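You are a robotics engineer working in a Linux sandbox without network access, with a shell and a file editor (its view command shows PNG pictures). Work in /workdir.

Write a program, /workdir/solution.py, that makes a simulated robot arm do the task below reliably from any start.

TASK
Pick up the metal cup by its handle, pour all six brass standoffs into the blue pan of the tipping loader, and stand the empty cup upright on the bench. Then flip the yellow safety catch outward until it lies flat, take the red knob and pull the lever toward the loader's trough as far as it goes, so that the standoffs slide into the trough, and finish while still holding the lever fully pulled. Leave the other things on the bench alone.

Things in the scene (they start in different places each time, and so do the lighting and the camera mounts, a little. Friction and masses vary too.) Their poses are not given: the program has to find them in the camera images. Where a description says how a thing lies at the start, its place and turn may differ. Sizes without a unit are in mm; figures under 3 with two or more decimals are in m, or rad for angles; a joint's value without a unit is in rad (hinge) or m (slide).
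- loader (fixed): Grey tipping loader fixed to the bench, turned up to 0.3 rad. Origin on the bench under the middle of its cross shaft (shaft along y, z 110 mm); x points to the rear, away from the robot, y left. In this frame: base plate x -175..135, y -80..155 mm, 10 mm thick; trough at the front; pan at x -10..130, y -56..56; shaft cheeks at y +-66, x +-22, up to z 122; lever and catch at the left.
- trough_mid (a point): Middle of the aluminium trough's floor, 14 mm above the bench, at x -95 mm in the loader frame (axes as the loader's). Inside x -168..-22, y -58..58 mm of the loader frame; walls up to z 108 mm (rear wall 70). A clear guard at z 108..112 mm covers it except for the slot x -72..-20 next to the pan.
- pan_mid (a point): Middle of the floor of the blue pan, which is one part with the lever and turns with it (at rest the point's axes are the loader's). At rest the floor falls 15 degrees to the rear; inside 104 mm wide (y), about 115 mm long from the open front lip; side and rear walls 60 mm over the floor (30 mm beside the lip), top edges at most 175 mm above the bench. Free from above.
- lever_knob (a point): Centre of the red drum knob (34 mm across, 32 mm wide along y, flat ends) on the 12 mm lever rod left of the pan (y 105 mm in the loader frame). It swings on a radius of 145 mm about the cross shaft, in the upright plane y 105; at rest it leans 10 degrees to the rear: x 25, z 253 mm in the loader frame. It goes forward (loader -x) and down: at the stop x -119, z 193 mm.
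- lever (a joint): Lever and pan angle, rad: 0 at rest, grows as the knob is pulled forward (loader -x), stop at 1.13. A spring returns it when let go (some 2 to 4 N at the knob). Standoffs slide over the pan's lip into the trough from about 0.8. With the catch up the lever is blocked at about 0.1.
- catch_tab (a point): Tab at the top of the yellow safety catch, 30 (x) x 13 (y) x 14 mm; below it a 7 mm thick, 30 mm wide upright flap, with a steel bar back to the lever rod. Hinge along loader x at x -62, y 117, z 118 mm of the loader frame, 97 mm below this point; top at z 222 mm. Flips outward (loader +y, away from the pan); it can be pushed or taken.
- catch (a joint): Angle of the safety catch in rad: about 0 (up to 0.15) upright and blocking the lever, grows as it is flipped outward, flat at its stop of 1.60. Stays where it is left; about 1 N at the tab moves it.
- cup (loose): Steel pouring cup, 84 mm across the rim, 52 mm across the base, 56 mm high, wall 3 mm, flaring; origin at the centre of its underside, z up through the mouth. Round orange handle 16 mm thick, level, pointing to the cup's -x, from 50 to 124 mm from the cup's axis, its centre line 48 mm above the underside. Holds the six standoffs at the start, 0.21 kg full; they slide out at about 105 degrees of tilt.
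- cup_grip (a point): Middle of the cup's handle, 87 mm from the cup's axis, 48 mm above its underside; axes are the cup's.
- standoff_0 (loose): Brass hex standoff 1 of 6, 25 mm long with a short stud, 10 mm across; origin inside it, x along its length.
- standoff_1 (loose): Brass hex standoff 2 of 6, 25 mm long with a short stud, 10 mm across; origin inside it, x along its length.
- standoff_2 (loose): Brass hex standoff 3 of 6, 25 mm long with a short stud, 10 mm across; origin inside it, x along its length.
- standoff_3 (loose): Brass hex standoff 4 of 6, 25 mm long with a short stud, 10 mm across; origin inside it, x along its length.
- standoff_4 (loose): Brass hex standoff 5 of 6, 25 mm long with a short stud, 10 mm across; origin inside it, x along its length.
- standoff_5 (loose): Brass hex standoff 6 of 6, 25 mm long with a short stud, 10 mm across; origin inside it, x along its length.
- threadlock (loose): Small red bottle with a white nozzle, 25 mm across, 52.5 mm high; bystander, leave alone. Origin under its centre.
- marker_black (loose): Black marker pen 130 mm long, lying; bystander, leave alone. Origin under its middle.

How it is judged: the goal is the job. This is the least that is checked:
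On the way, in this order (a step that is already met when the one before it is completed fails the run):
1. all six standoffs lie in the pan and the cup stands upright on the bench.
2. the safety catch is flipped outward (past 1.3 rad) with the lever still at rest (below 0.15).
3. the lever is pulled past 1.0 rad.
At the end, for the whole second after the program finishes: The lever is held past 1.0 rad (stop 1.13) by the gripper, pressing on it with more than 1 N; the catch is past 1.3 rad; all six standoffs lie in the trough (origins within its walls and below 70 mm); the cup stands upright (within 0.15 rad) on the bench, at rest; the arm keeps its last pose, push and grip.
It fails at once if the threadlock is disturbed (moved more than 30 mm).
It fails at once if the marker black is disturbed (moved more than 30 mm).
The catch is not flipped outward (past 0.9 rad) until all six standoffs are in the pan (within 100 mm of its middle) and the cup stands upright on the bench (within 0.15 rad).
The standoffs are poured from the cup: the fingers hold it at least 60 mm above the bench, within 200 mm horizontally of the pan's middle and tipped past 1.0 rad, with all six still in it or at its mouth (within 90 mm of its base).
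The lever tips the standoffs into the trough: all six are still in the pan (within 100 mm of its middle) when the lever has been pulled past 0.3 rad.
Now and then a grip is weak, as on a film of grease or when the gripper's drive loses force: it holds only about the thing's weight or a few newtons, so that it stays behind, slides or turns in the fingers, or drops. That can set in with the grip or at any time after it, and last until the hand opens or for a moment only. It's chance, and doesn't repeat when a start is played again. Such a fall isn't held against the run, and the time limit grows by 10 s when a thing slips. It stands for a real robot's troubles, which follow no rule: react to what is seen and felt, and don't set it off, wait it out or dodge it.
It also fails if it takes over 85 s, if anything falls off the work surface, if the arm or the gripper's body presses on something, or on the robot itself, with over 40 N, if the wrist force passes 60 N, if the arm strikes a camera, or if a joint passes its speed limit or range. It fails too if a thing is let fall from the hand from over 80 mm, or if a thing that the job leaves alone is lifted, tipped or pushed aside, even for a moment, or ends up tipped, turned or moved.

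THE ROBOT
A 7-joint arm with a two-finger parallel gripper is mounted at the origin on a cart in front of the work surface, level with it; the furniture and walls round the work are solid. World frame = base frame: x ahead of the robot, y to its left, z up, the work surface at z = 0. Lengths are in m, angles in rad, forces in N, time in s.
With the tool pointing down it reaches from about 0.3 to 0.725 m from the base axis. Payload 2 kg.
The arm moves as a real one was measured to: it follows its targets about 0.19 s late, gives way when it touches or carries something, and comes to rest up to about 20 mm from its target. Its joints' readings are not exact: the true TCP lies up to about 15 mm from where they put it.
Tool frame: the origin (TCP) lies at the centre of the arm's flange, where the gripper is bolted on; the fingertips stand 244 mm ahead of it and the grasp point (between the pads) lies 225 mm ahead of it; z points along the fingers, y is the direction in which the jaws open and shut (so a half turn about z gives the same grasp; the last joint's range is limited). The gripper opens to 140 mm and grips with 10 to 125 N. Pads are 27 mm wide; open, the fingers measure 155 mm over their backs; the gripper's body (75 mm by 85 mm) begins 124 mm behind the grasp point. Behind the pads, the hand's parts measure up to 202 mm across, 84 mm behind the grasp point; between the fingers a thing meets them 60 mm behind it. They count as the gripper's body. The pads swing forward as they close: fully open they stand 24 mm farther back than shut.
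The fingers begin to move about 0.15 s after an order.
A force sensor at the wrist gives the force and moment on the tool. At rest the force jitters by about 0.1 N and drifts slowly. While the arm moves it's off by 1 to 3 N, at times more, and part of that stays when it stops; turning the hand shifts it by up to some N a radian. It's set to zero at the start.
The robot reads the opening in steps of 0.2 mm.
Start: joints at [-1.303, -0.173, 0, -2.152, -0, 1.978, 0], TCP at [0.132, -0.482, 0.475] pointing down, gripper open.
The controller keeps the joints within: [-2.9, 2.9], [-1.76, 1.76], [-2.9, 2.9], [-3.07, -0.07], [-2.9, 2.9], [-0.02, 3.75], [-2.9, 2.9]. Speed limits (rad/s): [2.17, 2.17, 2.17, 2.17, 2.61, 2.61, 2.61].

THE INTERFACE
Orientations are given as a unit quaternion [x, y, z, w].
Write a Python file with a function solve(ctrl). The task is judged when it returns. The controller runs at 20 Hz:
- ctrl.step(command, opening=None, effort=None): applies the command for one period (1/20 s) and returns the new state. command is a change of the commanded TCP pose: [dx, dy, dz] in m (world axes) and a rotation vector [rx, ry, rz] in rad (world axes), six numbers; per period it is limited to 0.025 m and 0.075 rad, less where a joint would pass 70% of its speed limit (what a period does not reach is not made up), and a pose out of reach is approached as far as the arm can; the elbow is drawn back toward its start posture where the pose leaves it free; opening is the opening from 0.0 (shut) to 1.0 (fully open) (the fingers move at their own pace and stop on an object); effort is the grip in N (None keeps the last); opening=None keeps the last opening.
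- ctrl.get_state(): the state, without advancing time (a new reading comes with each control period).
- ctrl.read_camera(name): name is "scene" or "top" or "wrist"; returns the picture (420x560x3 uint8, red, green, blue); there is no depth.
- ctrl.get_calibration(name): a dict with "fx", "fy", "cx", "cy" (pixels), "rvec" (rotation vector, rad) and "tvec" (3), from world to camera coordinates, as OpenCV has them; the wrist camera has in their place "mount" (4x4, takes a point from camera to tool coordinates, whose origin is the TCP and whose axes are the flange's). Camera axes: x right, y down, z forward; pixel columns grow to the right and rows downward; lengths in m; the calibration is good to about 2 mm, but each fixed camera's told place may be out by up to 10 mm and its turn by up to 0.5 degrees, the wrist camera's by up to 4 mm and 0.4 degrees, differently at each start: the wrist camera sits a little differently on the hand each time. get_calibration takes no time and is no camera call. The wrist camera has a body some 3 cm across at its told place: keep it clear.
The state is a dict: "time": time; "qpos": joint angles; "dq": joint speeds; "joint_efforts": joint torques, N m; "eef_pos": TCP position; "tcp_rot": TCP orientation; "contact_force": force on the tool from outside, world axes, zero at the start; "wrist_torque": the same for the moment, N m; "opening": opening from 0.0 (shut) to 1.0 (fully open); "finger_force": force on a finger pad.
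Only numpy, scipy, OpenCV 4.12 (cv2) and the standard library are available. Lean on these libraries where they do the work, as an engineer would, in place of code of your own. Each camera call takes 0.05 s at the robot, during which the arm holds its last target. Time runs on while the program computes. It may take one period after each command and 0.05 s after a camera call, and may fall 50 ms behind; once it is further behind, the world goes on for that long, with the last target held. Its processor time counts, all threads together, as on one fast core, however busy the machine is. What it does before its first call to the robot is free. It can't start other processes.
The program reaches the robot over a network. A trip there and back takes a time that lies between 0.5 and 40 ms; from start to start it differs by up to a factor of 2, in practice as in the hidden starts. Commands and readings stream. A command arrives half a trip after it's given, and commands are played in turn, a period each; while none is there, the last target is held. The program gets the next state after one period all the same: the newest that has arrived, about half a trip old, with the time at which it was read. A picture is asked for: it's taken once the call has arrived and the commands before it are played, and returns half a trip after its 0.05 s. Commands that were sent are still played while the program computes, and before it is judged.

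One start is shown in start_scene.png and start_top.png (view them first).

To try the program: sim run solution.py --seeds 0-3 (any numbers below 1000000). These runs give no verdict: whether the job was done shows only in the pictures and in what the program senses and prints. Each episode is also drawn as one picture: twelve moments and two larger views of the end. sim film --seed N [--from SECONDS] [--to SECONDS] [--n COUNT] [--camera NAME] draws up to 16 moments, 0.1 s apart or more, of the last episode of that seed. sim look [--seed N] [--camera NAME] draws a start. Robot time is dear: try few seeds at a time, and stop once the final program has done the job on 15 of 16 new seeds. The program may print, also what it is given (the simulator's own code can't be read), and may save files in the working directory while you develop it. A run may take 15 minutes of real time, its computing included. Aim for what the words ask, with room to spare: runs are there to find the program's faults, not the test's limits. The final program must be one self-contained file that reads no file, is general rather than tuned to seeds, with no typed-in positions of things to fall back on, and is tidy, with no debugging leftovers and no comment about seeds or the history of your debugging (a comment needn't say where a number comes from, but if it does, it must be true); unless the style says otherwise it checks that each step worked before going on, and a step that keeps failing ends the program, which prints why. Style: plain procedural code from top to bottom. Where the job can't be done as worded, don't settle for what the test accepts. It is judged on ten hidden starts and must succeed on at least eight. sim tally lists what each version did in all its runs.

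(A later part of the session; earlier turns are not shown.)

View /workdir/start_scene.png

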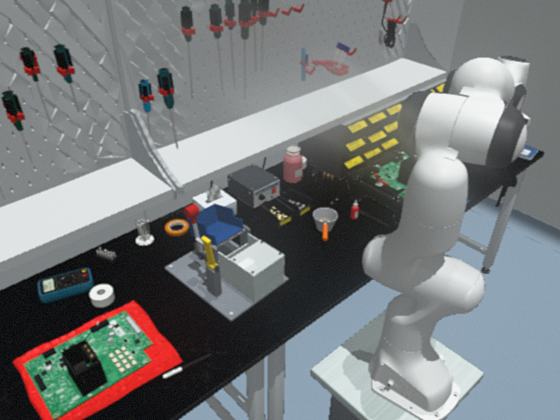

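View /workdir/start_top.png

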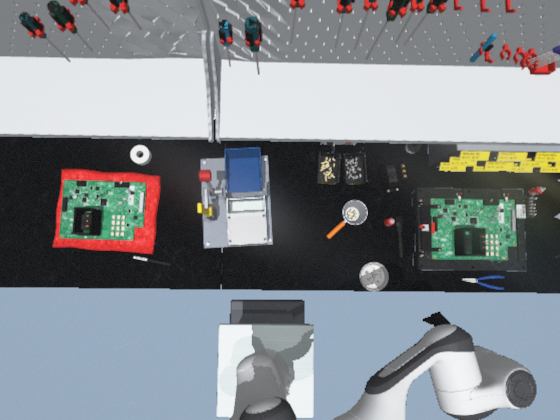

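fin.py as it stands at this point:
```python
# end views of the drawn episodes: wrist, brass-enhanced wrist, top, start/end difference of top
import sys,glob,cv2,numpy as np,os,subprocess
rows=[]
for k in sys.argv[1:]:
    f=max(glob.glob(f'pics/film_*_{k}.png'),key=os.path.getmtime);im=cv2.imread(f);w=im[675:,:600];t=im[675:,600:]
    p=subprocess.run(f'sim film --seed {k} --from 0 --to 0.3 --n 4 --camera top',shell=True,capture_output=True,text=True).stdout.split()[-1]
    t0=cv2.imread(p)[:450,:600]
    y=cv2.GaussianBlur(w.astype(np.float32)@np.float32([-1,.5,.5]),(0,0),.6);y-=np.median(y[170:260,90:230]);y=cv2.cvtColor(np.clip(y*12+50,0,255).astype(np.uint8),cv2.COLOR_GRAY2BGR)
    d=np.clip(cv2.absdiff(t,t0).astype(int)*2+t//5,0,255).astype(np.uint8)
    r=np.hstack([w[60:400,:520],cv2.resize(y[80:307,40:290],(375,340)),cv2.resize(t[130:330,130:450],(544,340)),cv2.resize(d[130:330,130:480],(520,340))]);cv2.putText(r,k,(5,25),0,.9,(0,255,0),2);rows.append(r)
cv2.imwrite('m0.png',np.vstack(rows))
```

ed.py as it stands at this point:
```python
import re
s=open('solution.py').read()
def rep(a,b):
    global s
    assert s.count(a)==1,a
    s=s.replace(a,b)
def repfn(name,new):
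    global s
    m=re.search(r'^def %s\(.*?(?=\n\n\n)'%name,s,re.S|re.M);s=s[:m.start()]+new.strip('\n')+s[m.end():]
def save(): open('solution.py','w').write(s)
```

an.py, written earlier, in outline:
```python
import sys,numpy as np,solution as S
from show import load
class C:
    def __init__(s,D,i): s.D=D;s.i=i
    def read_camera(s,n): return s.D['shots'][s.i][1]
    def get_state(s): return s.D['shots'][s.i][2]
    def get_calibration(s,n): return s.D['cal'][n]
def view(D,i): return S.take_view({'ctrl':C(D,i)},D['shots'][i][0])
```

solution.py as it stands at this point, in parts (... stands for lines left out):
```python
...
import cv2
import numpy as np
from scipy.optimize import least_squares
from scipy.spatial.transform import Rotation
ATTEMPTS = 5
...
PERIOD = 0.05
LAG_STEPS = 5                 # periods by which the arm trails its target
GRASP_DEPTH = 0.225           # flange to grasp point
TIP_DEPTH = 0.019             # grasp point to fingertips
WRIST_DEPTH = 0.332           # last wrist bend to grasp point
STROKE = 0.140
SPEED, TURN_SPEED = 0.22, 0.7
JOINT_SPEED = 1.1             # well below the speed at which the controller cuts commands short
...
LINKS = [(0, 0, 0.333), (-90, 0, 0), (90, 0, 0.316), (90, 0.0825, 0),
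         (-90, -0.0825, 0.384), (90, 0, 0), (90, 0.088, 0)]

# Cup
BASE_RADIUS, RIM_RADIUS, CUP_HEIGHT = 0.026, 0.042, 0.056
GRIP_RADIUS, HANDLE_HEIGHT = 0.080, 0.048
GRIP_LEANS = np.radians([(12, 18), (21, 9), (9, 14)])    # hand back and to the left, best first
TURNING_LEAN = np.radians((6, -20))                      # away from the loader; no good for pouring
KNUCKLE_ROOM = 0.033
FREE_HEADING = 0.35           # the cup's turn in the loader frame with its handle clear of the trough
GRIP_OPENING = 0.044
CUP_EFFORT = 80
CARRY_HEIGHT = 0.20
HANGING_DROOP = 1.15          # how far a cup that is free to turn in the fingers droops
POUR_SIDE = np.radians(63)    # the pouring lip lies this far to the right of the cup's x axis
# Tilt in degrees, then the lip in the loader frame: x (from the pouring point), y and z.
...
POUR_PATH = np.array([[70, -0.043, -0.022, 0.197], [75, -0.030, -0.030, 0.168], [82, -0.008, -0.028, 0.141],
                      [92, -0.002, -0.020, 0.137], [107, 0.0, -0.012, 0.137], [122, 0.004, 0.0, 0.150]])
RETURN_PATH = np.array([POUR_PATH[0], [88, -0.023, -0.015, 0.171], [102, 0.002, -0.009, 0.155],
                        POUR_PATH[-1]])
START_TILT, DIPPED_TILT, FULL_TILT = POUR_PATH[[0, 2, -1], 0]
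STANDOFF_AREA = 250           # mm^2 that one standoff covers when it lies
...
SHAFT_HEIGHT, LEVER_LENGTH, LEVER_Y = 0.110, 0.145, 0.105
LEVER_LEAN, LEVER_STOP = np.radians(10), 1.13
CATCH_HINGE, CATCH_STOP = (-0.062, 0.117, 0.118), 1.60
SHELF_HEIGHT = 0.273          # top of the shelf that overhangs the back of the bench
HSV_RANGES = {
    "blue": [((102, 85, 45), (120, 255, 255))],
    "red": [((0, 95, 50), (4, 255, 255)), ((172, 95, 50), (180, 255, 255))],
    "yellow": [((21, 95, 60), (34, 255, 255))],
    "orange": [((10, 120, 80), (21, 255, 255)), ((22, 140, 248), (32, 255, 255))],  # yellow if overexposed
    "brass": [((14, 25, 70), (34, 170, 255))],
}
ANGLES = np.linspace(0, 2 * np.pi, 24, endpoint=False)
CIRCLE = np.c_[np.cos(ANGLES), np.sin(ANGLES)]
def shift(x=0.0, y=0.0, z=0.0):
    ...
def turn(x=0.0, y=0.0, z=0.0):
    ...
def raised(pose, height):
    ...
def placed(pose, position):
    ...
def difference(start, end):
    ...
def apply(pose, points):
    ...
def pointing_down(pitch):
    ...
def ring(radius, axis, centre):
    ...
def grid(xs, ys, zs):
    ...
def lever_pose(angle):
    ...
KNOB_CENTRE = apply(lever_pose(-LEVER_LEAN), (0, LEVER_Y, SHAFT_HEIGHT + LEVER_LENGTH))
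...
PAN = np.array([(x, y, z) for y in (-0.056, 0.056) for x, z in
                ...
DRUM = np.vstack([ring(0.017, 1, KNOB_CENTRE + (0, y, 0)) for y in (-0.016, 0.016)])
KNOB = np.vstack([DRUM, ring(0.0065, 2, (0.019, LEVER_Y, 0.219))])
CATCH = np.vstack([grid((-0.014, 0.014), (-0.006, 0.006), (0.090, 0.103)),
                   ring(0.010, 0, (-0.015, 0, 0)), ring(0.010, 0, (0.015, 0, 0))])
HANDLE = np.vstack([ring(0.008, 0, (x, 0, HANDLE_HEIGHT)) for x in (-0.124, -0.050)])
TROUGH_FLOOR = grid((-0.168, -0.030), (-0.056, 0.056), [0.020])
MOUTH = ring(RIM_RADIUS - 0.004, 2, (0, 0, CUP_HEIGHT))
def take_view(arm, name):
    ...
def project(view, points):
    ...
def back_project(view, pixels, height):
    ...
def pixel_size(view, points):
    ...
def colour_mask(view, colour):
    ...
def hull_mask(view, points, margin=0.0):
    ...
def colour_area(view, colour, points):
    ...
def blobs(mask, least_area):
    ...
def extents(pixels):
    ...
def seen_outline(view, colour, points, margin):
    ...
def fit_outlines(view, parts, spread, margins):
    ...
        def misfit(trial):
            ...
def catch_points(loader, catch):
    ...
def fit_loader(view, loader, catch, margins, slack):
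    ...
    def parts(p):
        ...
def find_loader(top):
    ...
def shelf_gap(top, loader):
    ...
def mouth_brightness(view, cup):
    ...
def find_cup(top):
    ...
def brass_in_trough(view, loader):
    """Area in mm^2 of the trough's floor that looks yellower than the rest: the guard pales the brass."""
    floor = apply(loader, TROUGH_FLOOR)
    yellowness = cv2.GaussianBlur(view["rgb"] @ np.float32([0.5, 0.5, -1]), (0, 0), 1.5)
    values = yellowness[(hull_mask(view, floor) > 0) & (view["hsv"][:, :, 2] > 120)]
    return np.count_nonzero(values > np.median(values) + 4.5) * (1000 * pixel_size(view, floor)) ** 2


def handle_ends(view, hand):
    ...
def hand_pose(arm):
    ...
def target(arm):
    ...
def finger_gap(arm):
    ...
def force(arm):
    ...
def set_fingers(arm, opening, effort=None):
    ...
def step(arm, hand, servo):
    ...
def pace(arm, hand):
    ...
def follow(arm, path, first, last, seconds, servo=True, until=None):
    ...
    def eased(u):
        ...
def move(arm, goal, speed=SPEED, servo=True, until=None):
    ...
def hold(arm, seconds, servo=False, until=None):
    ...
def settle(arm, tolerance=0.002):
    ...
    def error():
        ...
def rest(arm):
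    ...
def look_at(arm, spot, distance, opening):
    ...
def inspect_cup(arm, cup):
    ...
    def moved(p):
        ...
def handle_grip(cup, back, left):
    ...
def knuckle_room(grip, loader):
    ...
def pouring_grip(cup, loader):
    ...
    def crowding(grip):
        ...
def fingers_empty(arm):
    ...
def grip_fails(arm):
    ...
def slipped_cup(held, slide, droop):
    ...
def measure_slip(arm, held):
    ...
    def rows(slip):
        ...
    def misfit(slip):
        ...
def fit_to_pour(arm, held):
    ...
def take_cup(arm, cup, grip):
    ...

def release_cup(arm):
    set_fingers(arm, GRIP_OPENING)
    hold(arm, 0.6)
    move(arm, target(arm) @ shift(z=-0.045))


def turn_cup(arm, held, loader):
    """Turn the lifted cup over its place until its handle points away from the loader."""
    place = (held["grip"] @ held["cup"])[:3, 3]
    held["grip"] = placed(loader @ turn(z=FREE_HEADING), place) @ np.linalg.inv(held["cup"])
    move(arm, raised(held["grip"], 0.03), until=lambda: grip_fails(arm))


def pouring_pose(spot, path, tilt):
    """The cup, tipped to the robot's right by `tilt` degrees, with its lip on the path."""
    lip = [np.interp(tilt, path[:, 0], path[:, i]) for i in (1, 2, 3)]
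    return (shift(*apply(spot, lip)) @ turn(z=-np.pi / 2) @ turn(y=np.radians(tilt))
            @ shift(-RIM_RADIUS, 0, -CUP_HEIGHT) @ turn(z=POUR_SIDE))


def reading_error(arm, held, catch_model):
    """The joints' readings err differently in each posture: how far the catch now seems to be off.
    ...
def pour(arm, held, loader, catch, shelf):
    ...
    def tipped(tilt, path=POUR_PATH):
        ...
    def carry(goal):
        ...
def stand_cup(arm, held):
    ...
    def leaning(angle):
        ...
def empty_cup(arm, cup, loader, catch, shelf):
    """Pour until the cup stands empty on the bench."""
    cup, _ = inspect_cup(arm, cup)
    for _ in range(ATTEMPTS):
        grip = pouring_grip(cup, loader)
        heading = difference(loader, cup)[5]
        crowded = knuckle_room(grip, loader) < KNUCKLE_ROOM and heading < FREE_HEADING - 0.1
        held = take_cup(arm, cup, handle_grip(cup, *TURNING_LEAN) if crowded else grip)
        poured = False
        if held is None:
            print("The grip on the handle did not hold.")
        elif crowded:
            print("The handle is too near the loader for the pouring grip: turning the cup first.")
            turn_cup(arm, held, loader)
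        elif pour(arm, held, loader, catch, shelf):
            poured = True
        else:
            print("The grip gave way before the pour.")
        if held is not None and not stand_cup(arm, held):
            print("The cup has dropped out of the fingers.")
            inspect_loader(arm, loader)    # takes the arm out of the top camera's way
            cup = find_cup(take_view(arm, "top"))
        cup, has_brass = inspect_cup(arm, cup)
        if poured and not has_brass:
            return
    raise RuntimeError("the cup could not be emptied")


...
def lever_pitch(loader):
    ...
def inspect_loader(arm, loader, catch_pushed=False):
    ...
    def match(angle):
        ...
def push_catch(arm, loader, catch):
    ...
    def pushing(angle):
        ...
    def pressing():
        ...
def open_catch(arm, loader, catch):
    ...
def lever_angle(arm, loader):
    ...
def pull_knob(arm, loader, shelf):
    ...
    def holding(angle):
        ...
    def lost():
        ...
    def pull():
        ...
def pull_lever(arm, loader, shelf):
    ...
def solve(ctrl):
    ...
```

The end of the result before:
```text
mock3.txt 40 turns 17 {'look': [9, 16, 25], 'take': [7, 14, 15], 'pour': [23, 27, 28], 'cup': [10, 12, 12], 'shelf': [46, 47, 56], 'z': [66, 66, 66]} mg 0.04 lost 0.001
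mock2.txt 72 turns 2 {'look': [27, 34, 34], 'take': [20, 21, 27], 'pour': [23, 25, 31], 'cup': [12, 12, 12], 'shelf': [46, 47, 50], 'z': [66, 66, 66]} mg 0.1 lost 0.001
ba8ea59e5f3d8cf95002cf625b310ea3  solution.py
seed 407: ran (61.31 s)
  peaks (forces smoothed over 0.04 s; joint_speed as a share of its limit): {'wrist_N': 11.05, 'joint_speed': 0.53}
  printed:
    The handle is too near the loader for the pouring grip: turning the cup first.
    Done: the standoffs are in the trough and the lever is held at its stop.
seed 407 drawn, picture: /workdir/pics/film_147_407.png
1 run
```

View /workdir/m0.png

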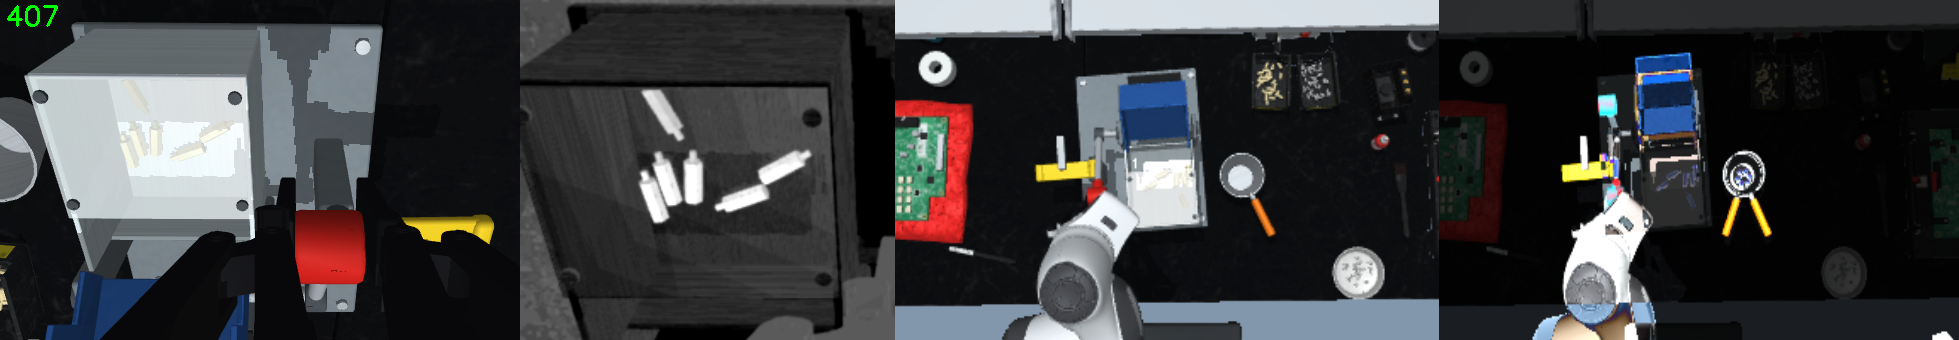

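```bash
cd /workdir; sim run solution.py --seeds 500-503 | grep -v drawn; python3 fin.py 500 501 502 503
```

View /workdir/m0.png

```text
seed 500: ran (51.91 s)
  peaks (forces smoothed over 0.04 s; joint_speed as a share of its limit): {'wrist_N': 11.2, 'joint_speed': 0.5}
  printed:
    Done: the standoffs are in the trough and the lever is held at its stop.
seed 501: ran (55.23 s)
  peaks (forces smoothed over 0.04 s; joint_speed as a share of its limit): {'wrist_N': 15.81, 'joint_speed': 0.59}
  printed:
    Done: the standoffs are in the trough and the lever is held at its stop.
seed 502: ran (58.33 s)
  peaks (forces smoothed over 0.04 s; joint_speed as a share of its limit): {'wrist_N': 10.97, 'joint_speed': 0.51}
  printed:
    The grip on the handle did not hold.
    Done: the standoffs are in the trough and the lever is held at its stop.
seed 503: ran (50.61 s)
  peaks (forces smoothed over 0.04 s; joint_speed as a share of its limit): {'wrist_N': 10.82, 'joint_speed': 0.51}
  printed:
    Done: the standoffs are in the trough and the lever is held at its stop.
4 run
```

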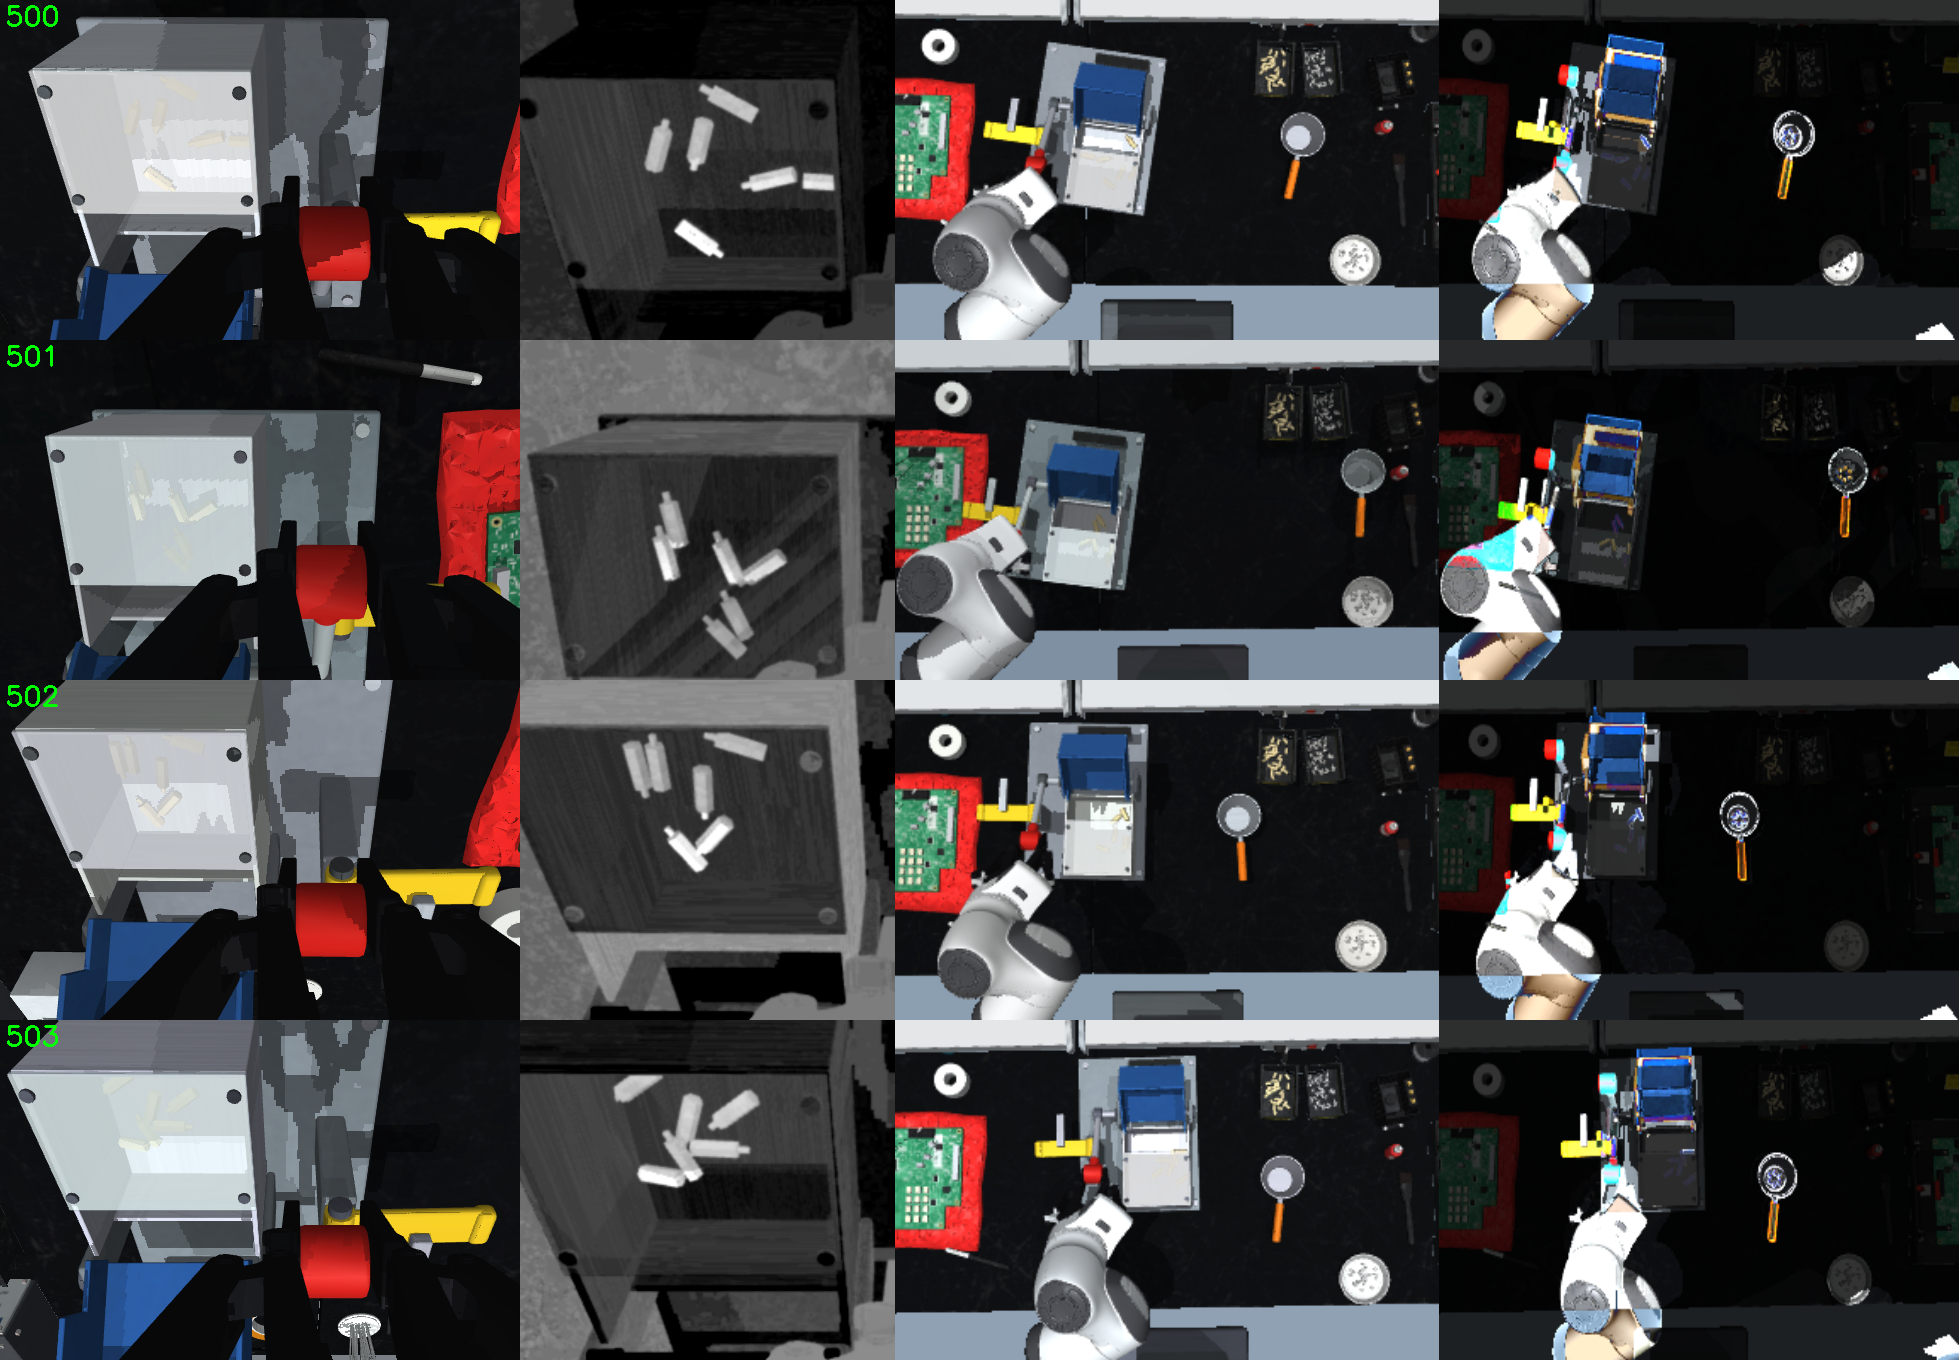

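```bash
cd /workdir; sim run solution.py --seeds 504-507 | grep -v drawn; python3 fin.py 504 505 506 507
```

View /workdir/m0.png

```text
seed 504: ran (52.58 s)
  peaks (forces smoothed over 0.04 s; joint_speed as a share of its limit): {'wrist_N': 11.34, 'joint_speed': 0.45}
  printed:
    Stopped: the lever is held at its stop, but the standoffs are not seen in the trough.
seed 505: ran (49.37 s)
  peaks (forces smoothed over 0.04 s; joint_speed as a share of its limit): {'wrist_N': 17.24, 'joint_speed': 0.5}
  printed:
    Done: the standoffs are in the trough and the lever is held at its stop.
seed 506: ran (20.6 s)
  peaks (forces smoothed over 0.04 s; joint_speed as a share of its limit): {'wrist_N': 3.76, 'joint_speed': 0.49}
  printed:
    The handle is too near the loader for the pouring grip: turning the cup first.
    Stopped: the cup does not stand upright on the bench.
seed 507: ran (60.69 s)
  peaks (forces smoothed over 0.04 s; joint_speed as a share of its limit): {'wrist_N': 14.64, 'joint_speed': 0.52}
  printed:
    The grip on the handle did not hold.
    Done: the standoffs are in the trough and the lever is held at its stop.
4 run
```

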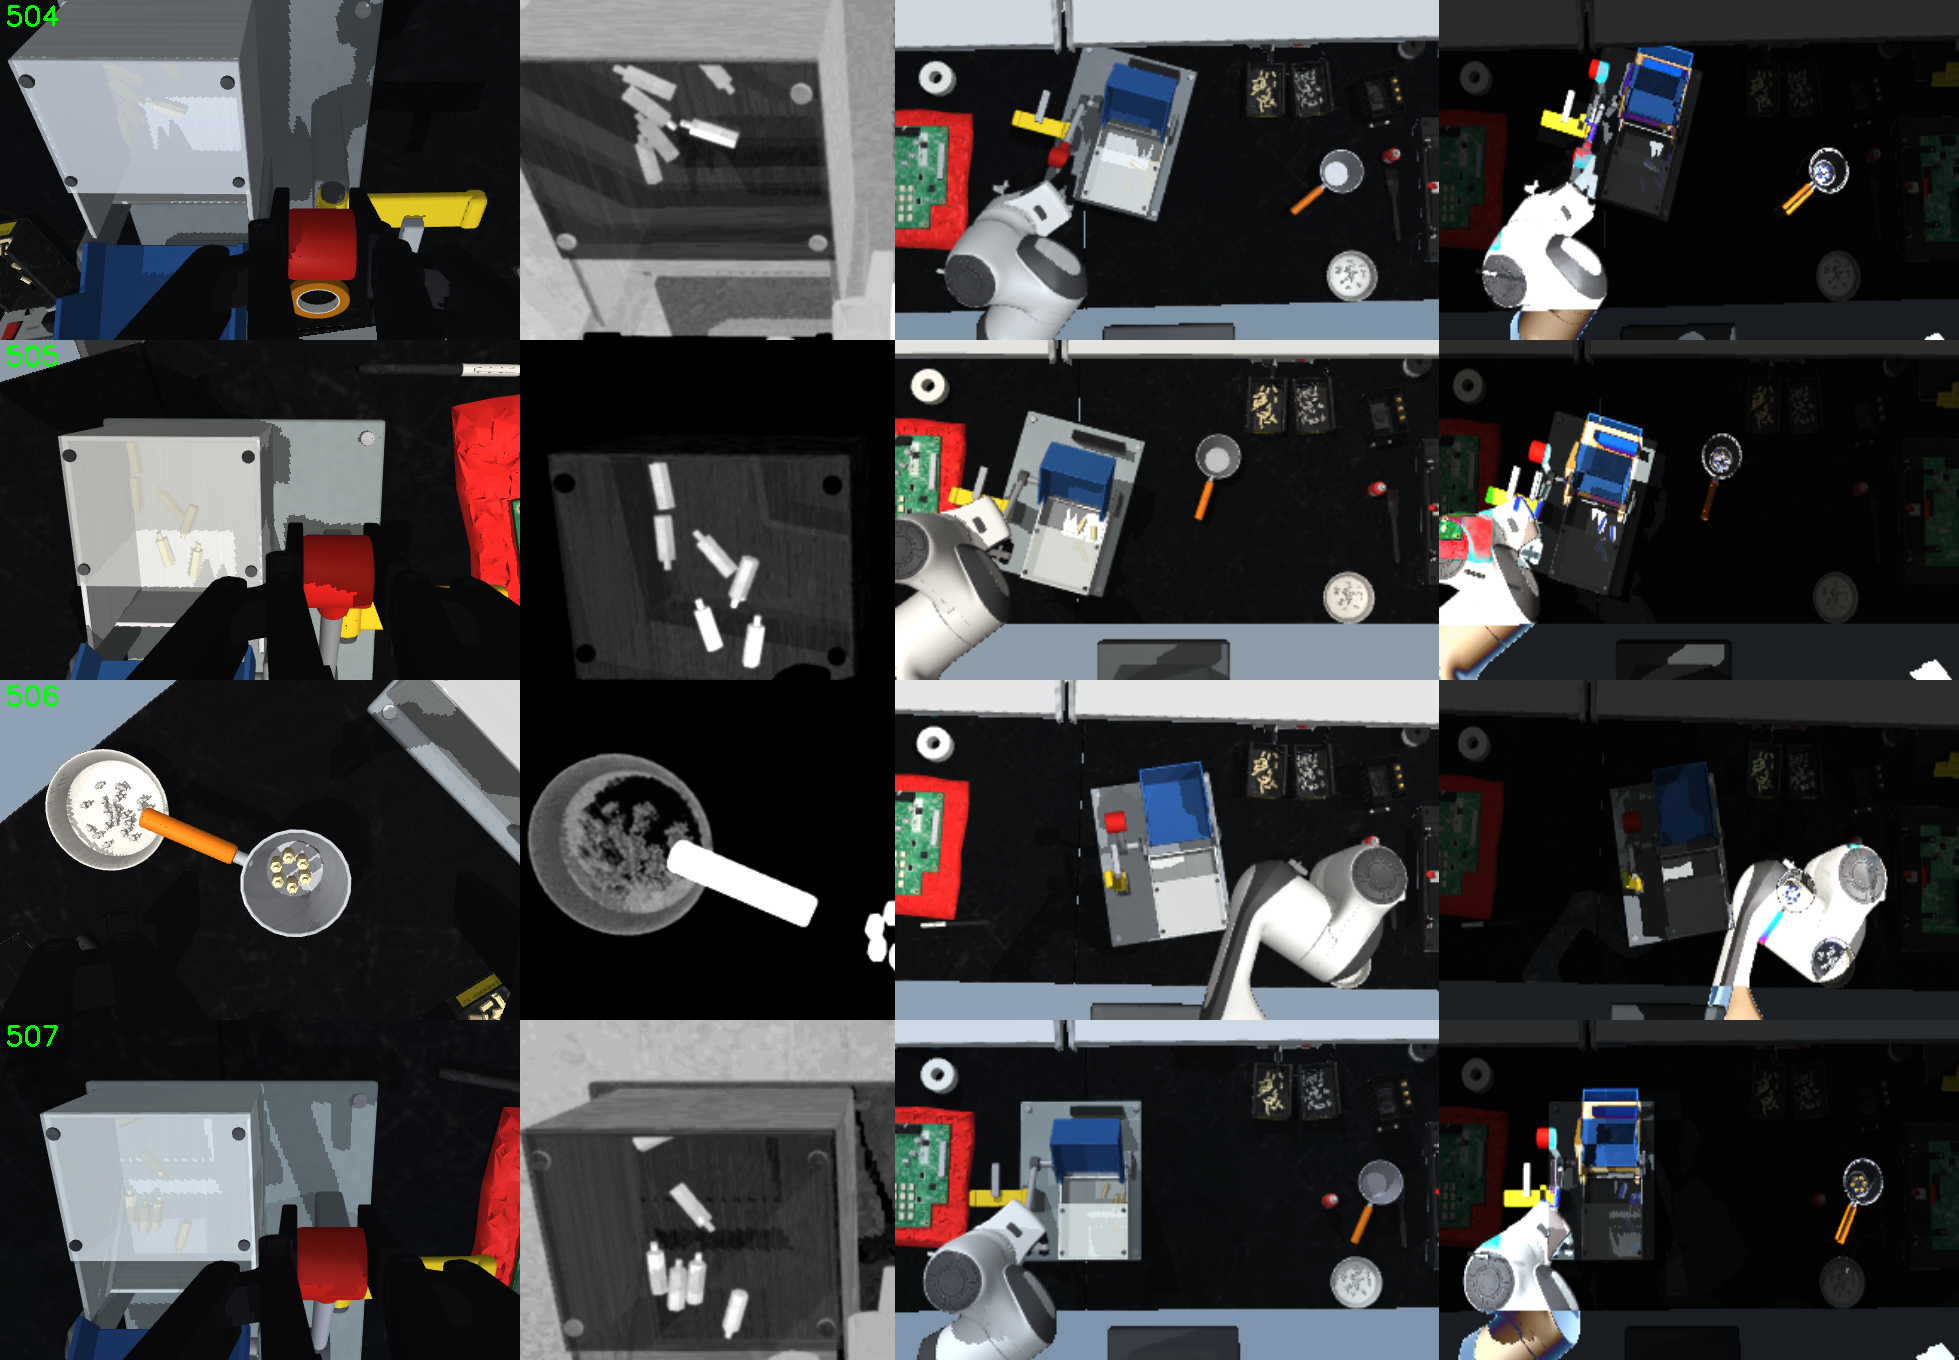

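```bash
cd /workdir; cp solution_dev.py solution.py; python3 - <<'E'
from ed import *
repfn('turn_cup','''
def turn_cup(arm, held, loader):
    """Turn the lifted cup over its place until the pouring grip clears the trough. Returns its new pose."""
    cup = held["grip"] @ held["cup"]
    while (knuckle_room(handle_grip(cup, *GRIP_LEANS[0]), loader) < KNUCKLE_ROOM + 0.007
           and difference(loader, cup)[5] < FREE_HEADING):
        cup = cup @ turn(z=0.05)
    held["grip"] = cup @ np.linalg.inv(held["cup"])
    move(arm, raised(held["grip"], 0.03), until=lambda: grip_fails(arm))
    return cup
''')
rep('            turn_cup(arm, held, loader)','            cup = turn_cup(arm, held, loader)')
rep("# the cup's turn in the loader frame with its handle clear of the trough","# turned this far in the loader frame, the handle points away from the trough")
save()
E
cp solution.py solution_dev.py; python3 mock.py crowd.npy > mock3.txt & python3 mock.py crowd2.npy > mock4.txt; wait; python3 - <<'E'
import re
for f in('mock3.txt','mock4.txt'):
    L=[l for l in open(f) if '{' in l];d=[eval(l[l.index('{'):]) for l in L]
    print(f,len(L),'turns',sum('TURN' in l for l in L),'room after',min(float(x) for x in re.findall(r'room ([\d.]+)',''.join(L))),{k:sorted(x[k] for x in d)[:3] for k in d[0]},'mg',min(float(re.search(r'mg(-?[\d.]+)',l)[1]) for l in L))
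E
cat solution_dev.py wrap.py > dev.py; sim run dev.py --seeds 504,506; python3 fin.py 506
```

View /workdir/m0.png

```text
mock3.txt 30 turns 30 room after 0.033 {'look': [30, 33, 34], 'take': [25, 25, 26], 'pour': [25, 25, 25], 'cup': [12, 12, 12], 'shelf': [45, 46, 61], 'z': [66, 66, 66]} mg 0.03
mock4.txt 40 turns 17 room after 0.04 {'look': [9, 16, 25], 'take': [7, 14, 15], 'pour': [23, 28, 29], 'cup': [10, 12, 13], 'shelf': [40, 46, 47], 'z': [66, 66, 66]} mg 0.04
seed 504: ran (52.58 s)
  peaks (forces smoothed over 0.04 s; joint_speed as a share of its limit): {'wrist_N': 11.34, 'joint_speed': 0.45}
  printed:
    0.1 top [0.622 0.044] -0.3 0.095 [ 0.52  -0.339] -0.93
    5.0 loader [0.6262 0.0321 0.0129] 0.02 0.53 0
    8.7 cup [ 5.188e-01 -3.559e-01 -3.000e-04] [ 0.0132 -0.011  -0.0003 -0.0129] 0.35 133.0 560
    15.7 sight [-0.0085 -0.0068 -0.0127] 0.4
    27.9 down [-0.0018 -0.0006  0.0012] [-0.00256077 -0.15188817  0.67260661]
    30.6 cup [ 0.5153 -0.3579 -0.001 ] [-0.0005 -0.004  -0.0008  0.0255] 0.38 130.0 0
    34.5 loader [0.627  0.0318 0.0131] 0.02 0.58 1013
    39.6 catch [-2.1 -0.2  5.1] [-0.0594  0.1912  0.1166]
    42.3 loader [0.6286 0.0318 0.0117] 1.61 0.54 1022
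    51.1 pull 3.5914008682705445 9.940214331583505 0.030324 52.400994300842285
    51.2 knob [ 0.0021  0.0023 -0.0094] 0.38 1.1767867331227673 360
    51.3 Stopped: the lever is held at its stop, but the standoffs are not seen in the trough.
    rec 97355057_028
seed 506: ran (60.48 s)
  peaks (forces smoothed over 0.04 s; joint_speed as a share of its limit): {'wrist_N': 13.76, 'joint_speed': 0.53}
  printed:
    0.1 top [ 0.529 -0.037] 0.16 0.179 [ 0.441 -0.271] -0.66
    4.4 loader [ 0.5374 -0.0465  0.0125] 0.14 0.69 0
    6.9 cup [ 0.4499 -0.2828  0.0025] [ 0.0149 -0.004   0.0025 -0.0154] 0.41 123.0 610
    11.4 The handle is too near the loader for the pouring grip: turning the cup first.
    14.8 down [-0.0062  0.003   0.0002] [-1.59426297  0.37628164  3.99536266]
    17.5 cup [ 0.4417 -0.2815  0.0017] [-0.0082  0.0011 -0.0007 -0.0076] 0.41 120.0 577
    25.5 sight [-0.0058 -0.0044 -0.0063] 0.46
    37.5 down [-0.003  -0.0016 -0.0001] [-2.64433076  1.65604     5.30841382]
    40.5 cup [ 0.4403 -0.2844  0.0031] [-0.0013 -0.0029  0.0013  0.0019] 0.37 124.0 0
    43.7 loader [ 0.537  -0.0464  0.0124] 0.13 0.57 1222
    48.4 catch [-0.8  1.1  4.2] [-0.0623  0.1903  0.1141]
    50.8 loader [ 0.5378 -0.0459  0.0117] 1.62 0.55 1213
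    59.0 pull 4.345624091819556 10.152230079121429 0.030324 52.24312912478126
    59.1 knob [ 0.0041  0.0023 -0.0136] 0.41 1.1954964550782736 1166
    59.2 Done: the standoffs are in the trough and the lever is held at its stop.
    rec 94531272_029
seed 504 drawn, picture: /workdir/pics/film_157_504.png
seed 506 drawn, picture: /workdir/pics/film_157_506.png
2 run
```

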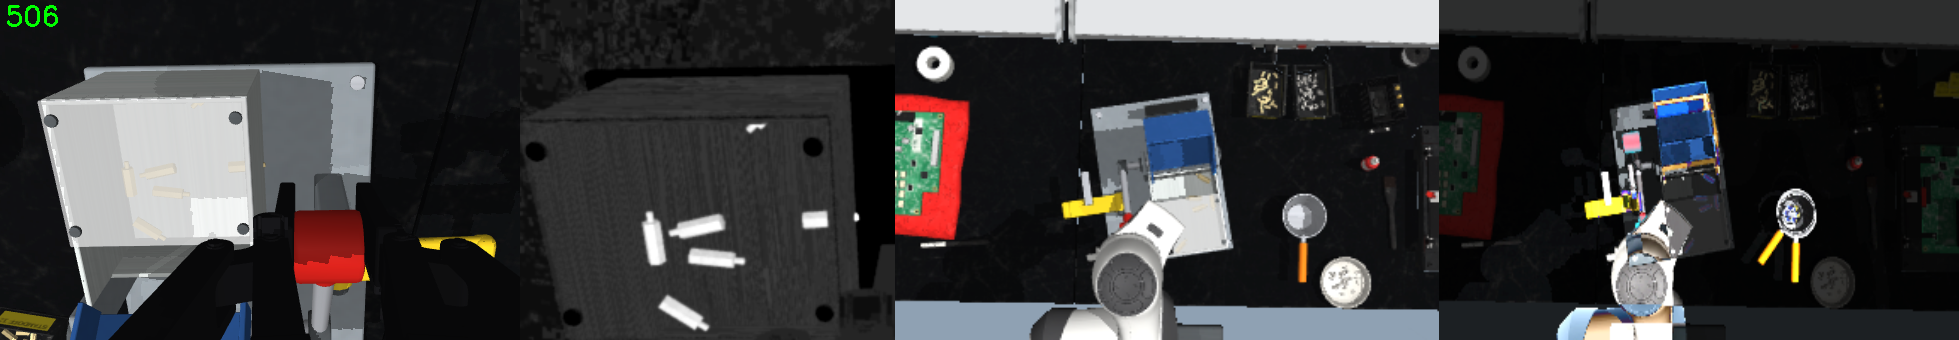

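```bash
cd /workdir; cat > an14.py <<'E'
from an import *
import cv2
S.rest=S.move=lambda *a:None;S.print=lambda *a:None;ims=[]
def area(v,L,th):
    floor=S.apply(L,S.TROUGH_FLOOR);y=cv2.GaussianBlur(v['rgb']@np.float32([.5,.5,-1]),(0,0),1.5);m=(S.hull_mask(v,floor)>0)&(v['hsv'][:,:,2]>120);val=y[m]
    return [int(np.count_nonzero(val>np.median(val)+t)*(1e3*S.pixel_size(v,floor))**2) for t in th],np.clip((y-np.median(val))*20+60,0,255).astype(np.uint8)*m
for k in(28,29,26,25,9,10,11,12,13,14,18,19):
    D=load(k);L=S.find_loader(view(D,0))
    i=[i for i,(n,_,s) in enumerate(D['shots']) if n=='wrist' and s['opening']>.95][-1];v0=view(D,i);S.look_at=lambda *a:v0
    L,_,_=S.inspect_loader(None,L,True);v=view(D,len(D['shots'])-1);a,y=area(v,L,(2,2.5,3,3.5,4.5));e,y0=area(v0,L,(2,2.5,3,3.5,4.5));print(k,a,'empty trough',e if k<18 or k>19 else '-')
    if len(ims)<4: ims.append(np.vstack([v['rgb'][60:300,:300,::-1],cv2.cvtColor(y[60:300,:300],8)]))
cv2.imwrite('m1.png',cv2.resize(np.hstack(ims),None,fx=1.5,fy=1.5))
E
python3 an14.py
```

View /workdir/m1.png

```text
28 [3154, 1839, 1108, 844, 366] empty trough [78, 10, 0, 0, 0]
29 [1513, 1432, 1353, 1290, 1167] empty trough [0, 0, 0, 0, 0]
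26 [1979, 1850, 1747, 1636, 1446] empty trough [712, 0, 0, 0, 0]
25 [1412, 1190, 1100, 1010, 850] empty trough [2653, 1134, 665, 322, 0]
9 [1643, 1564, 1491, 1424, 1281] empty trough [0, 0, 0, 0, 0]
10 [1825, 1725, 1636, 1543, 1337] empty trough [0, 0, 0, 0, 0]
11 [2277, 2172, 2064, 1976, 1831] empty trough [240, 0, 0, 0, 0]
12 [1947, 1843, 1747, 1656, 1503] empty trough [8, 0, 0, 0, 0]
13 [2304, 2003, 1780, 1674, 1479] empty trough [1711, 468, 1, 0, 0]
14 [2011, 1866, 1777, 1684, 1482] empty trough [1376, 240, 40, 0, 0]
18 [1965, 1789, 1691, 1605, 1462] empty trough -
19 [1370, 1278, 1200, 1124, 972] empty trough -
```

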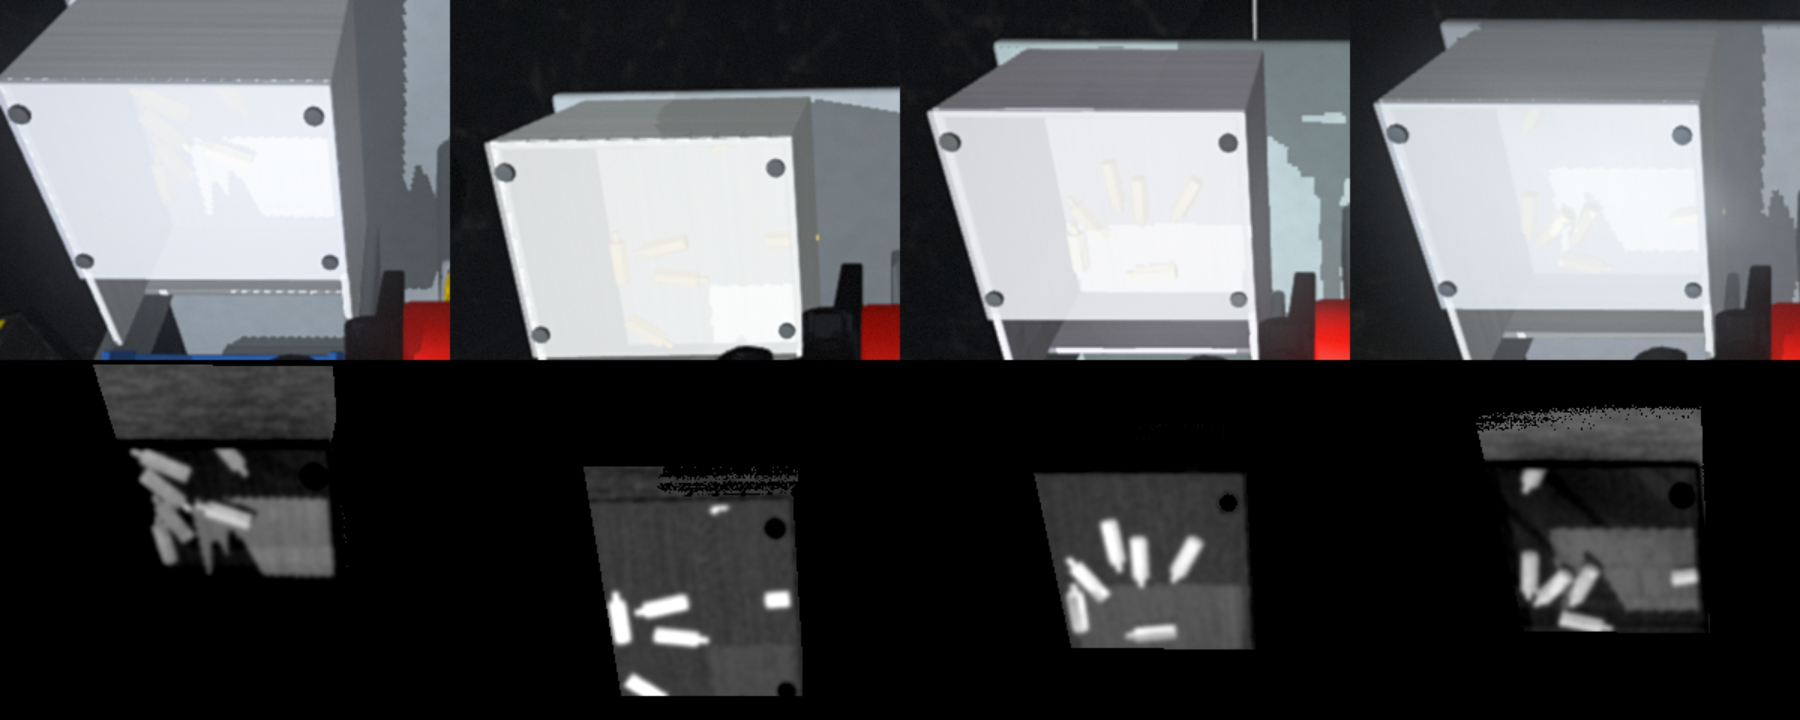

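```bash
cd /workdir; sed -i 's/np.median(values) + 4.5/np.median(values) + 3.5/' solution_dev.py; grep -v '# DEV' solution_dev.py > solution.py; md5sum solution.py; awk 'length>110' solution.py; sim run solution.py --seeds 600-603 | grep -v drawn; python3 fin.py 600 601 602 603
```

View /workdir/m0.png

```text
53bcecaf31dc93b82131c72c8fb19787  solution.py
seed 600: ran (53.49 s)
  peaks (forces smoothed over 0.04 s; joint_speed as a share of its limit): {'wrist_N': 11.74, 'joint_speed': 0.55}
  printed:
    Done: the standoffs are in the trough and the lever is held at its stop.
seed 601: ran (59.09 s)
  peaks (forces smoothed over 0.04 s; joint_speed as a share of its limit): {'wrist_N': 13.07, 'joint_speed': 0.49}
  printed:
    The handle is too near the loader for the pouring grip: turning the cup first.
    Done: the standoffs are in the trough and the lever is held at its stop.
seed 602: ran (53.32 s)
  peaks (forces smoothed over 0.04 s; joint_speed as a share of its limit): {'wrist_N': 15.92, 'joint_speed': 0.52}
  printed:
    Done: the standoffs are in the trough and the lever is held at its stop.
seed 603: ran (73.18 s)
  peaks (forces smoothed over 0.04 s; joint_speed as a share of its limit): {'wrist_N': 14.32, 'joint_speed': 0.53}
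  printed:
    The grip on the handle did not hold.
    The handle is too near the loader for the pouring grip: turning the cup first.
    The grip on the handle did not hold.
    Done: the standoffs are in the trough and the lever is held at its stop.
4 run
```

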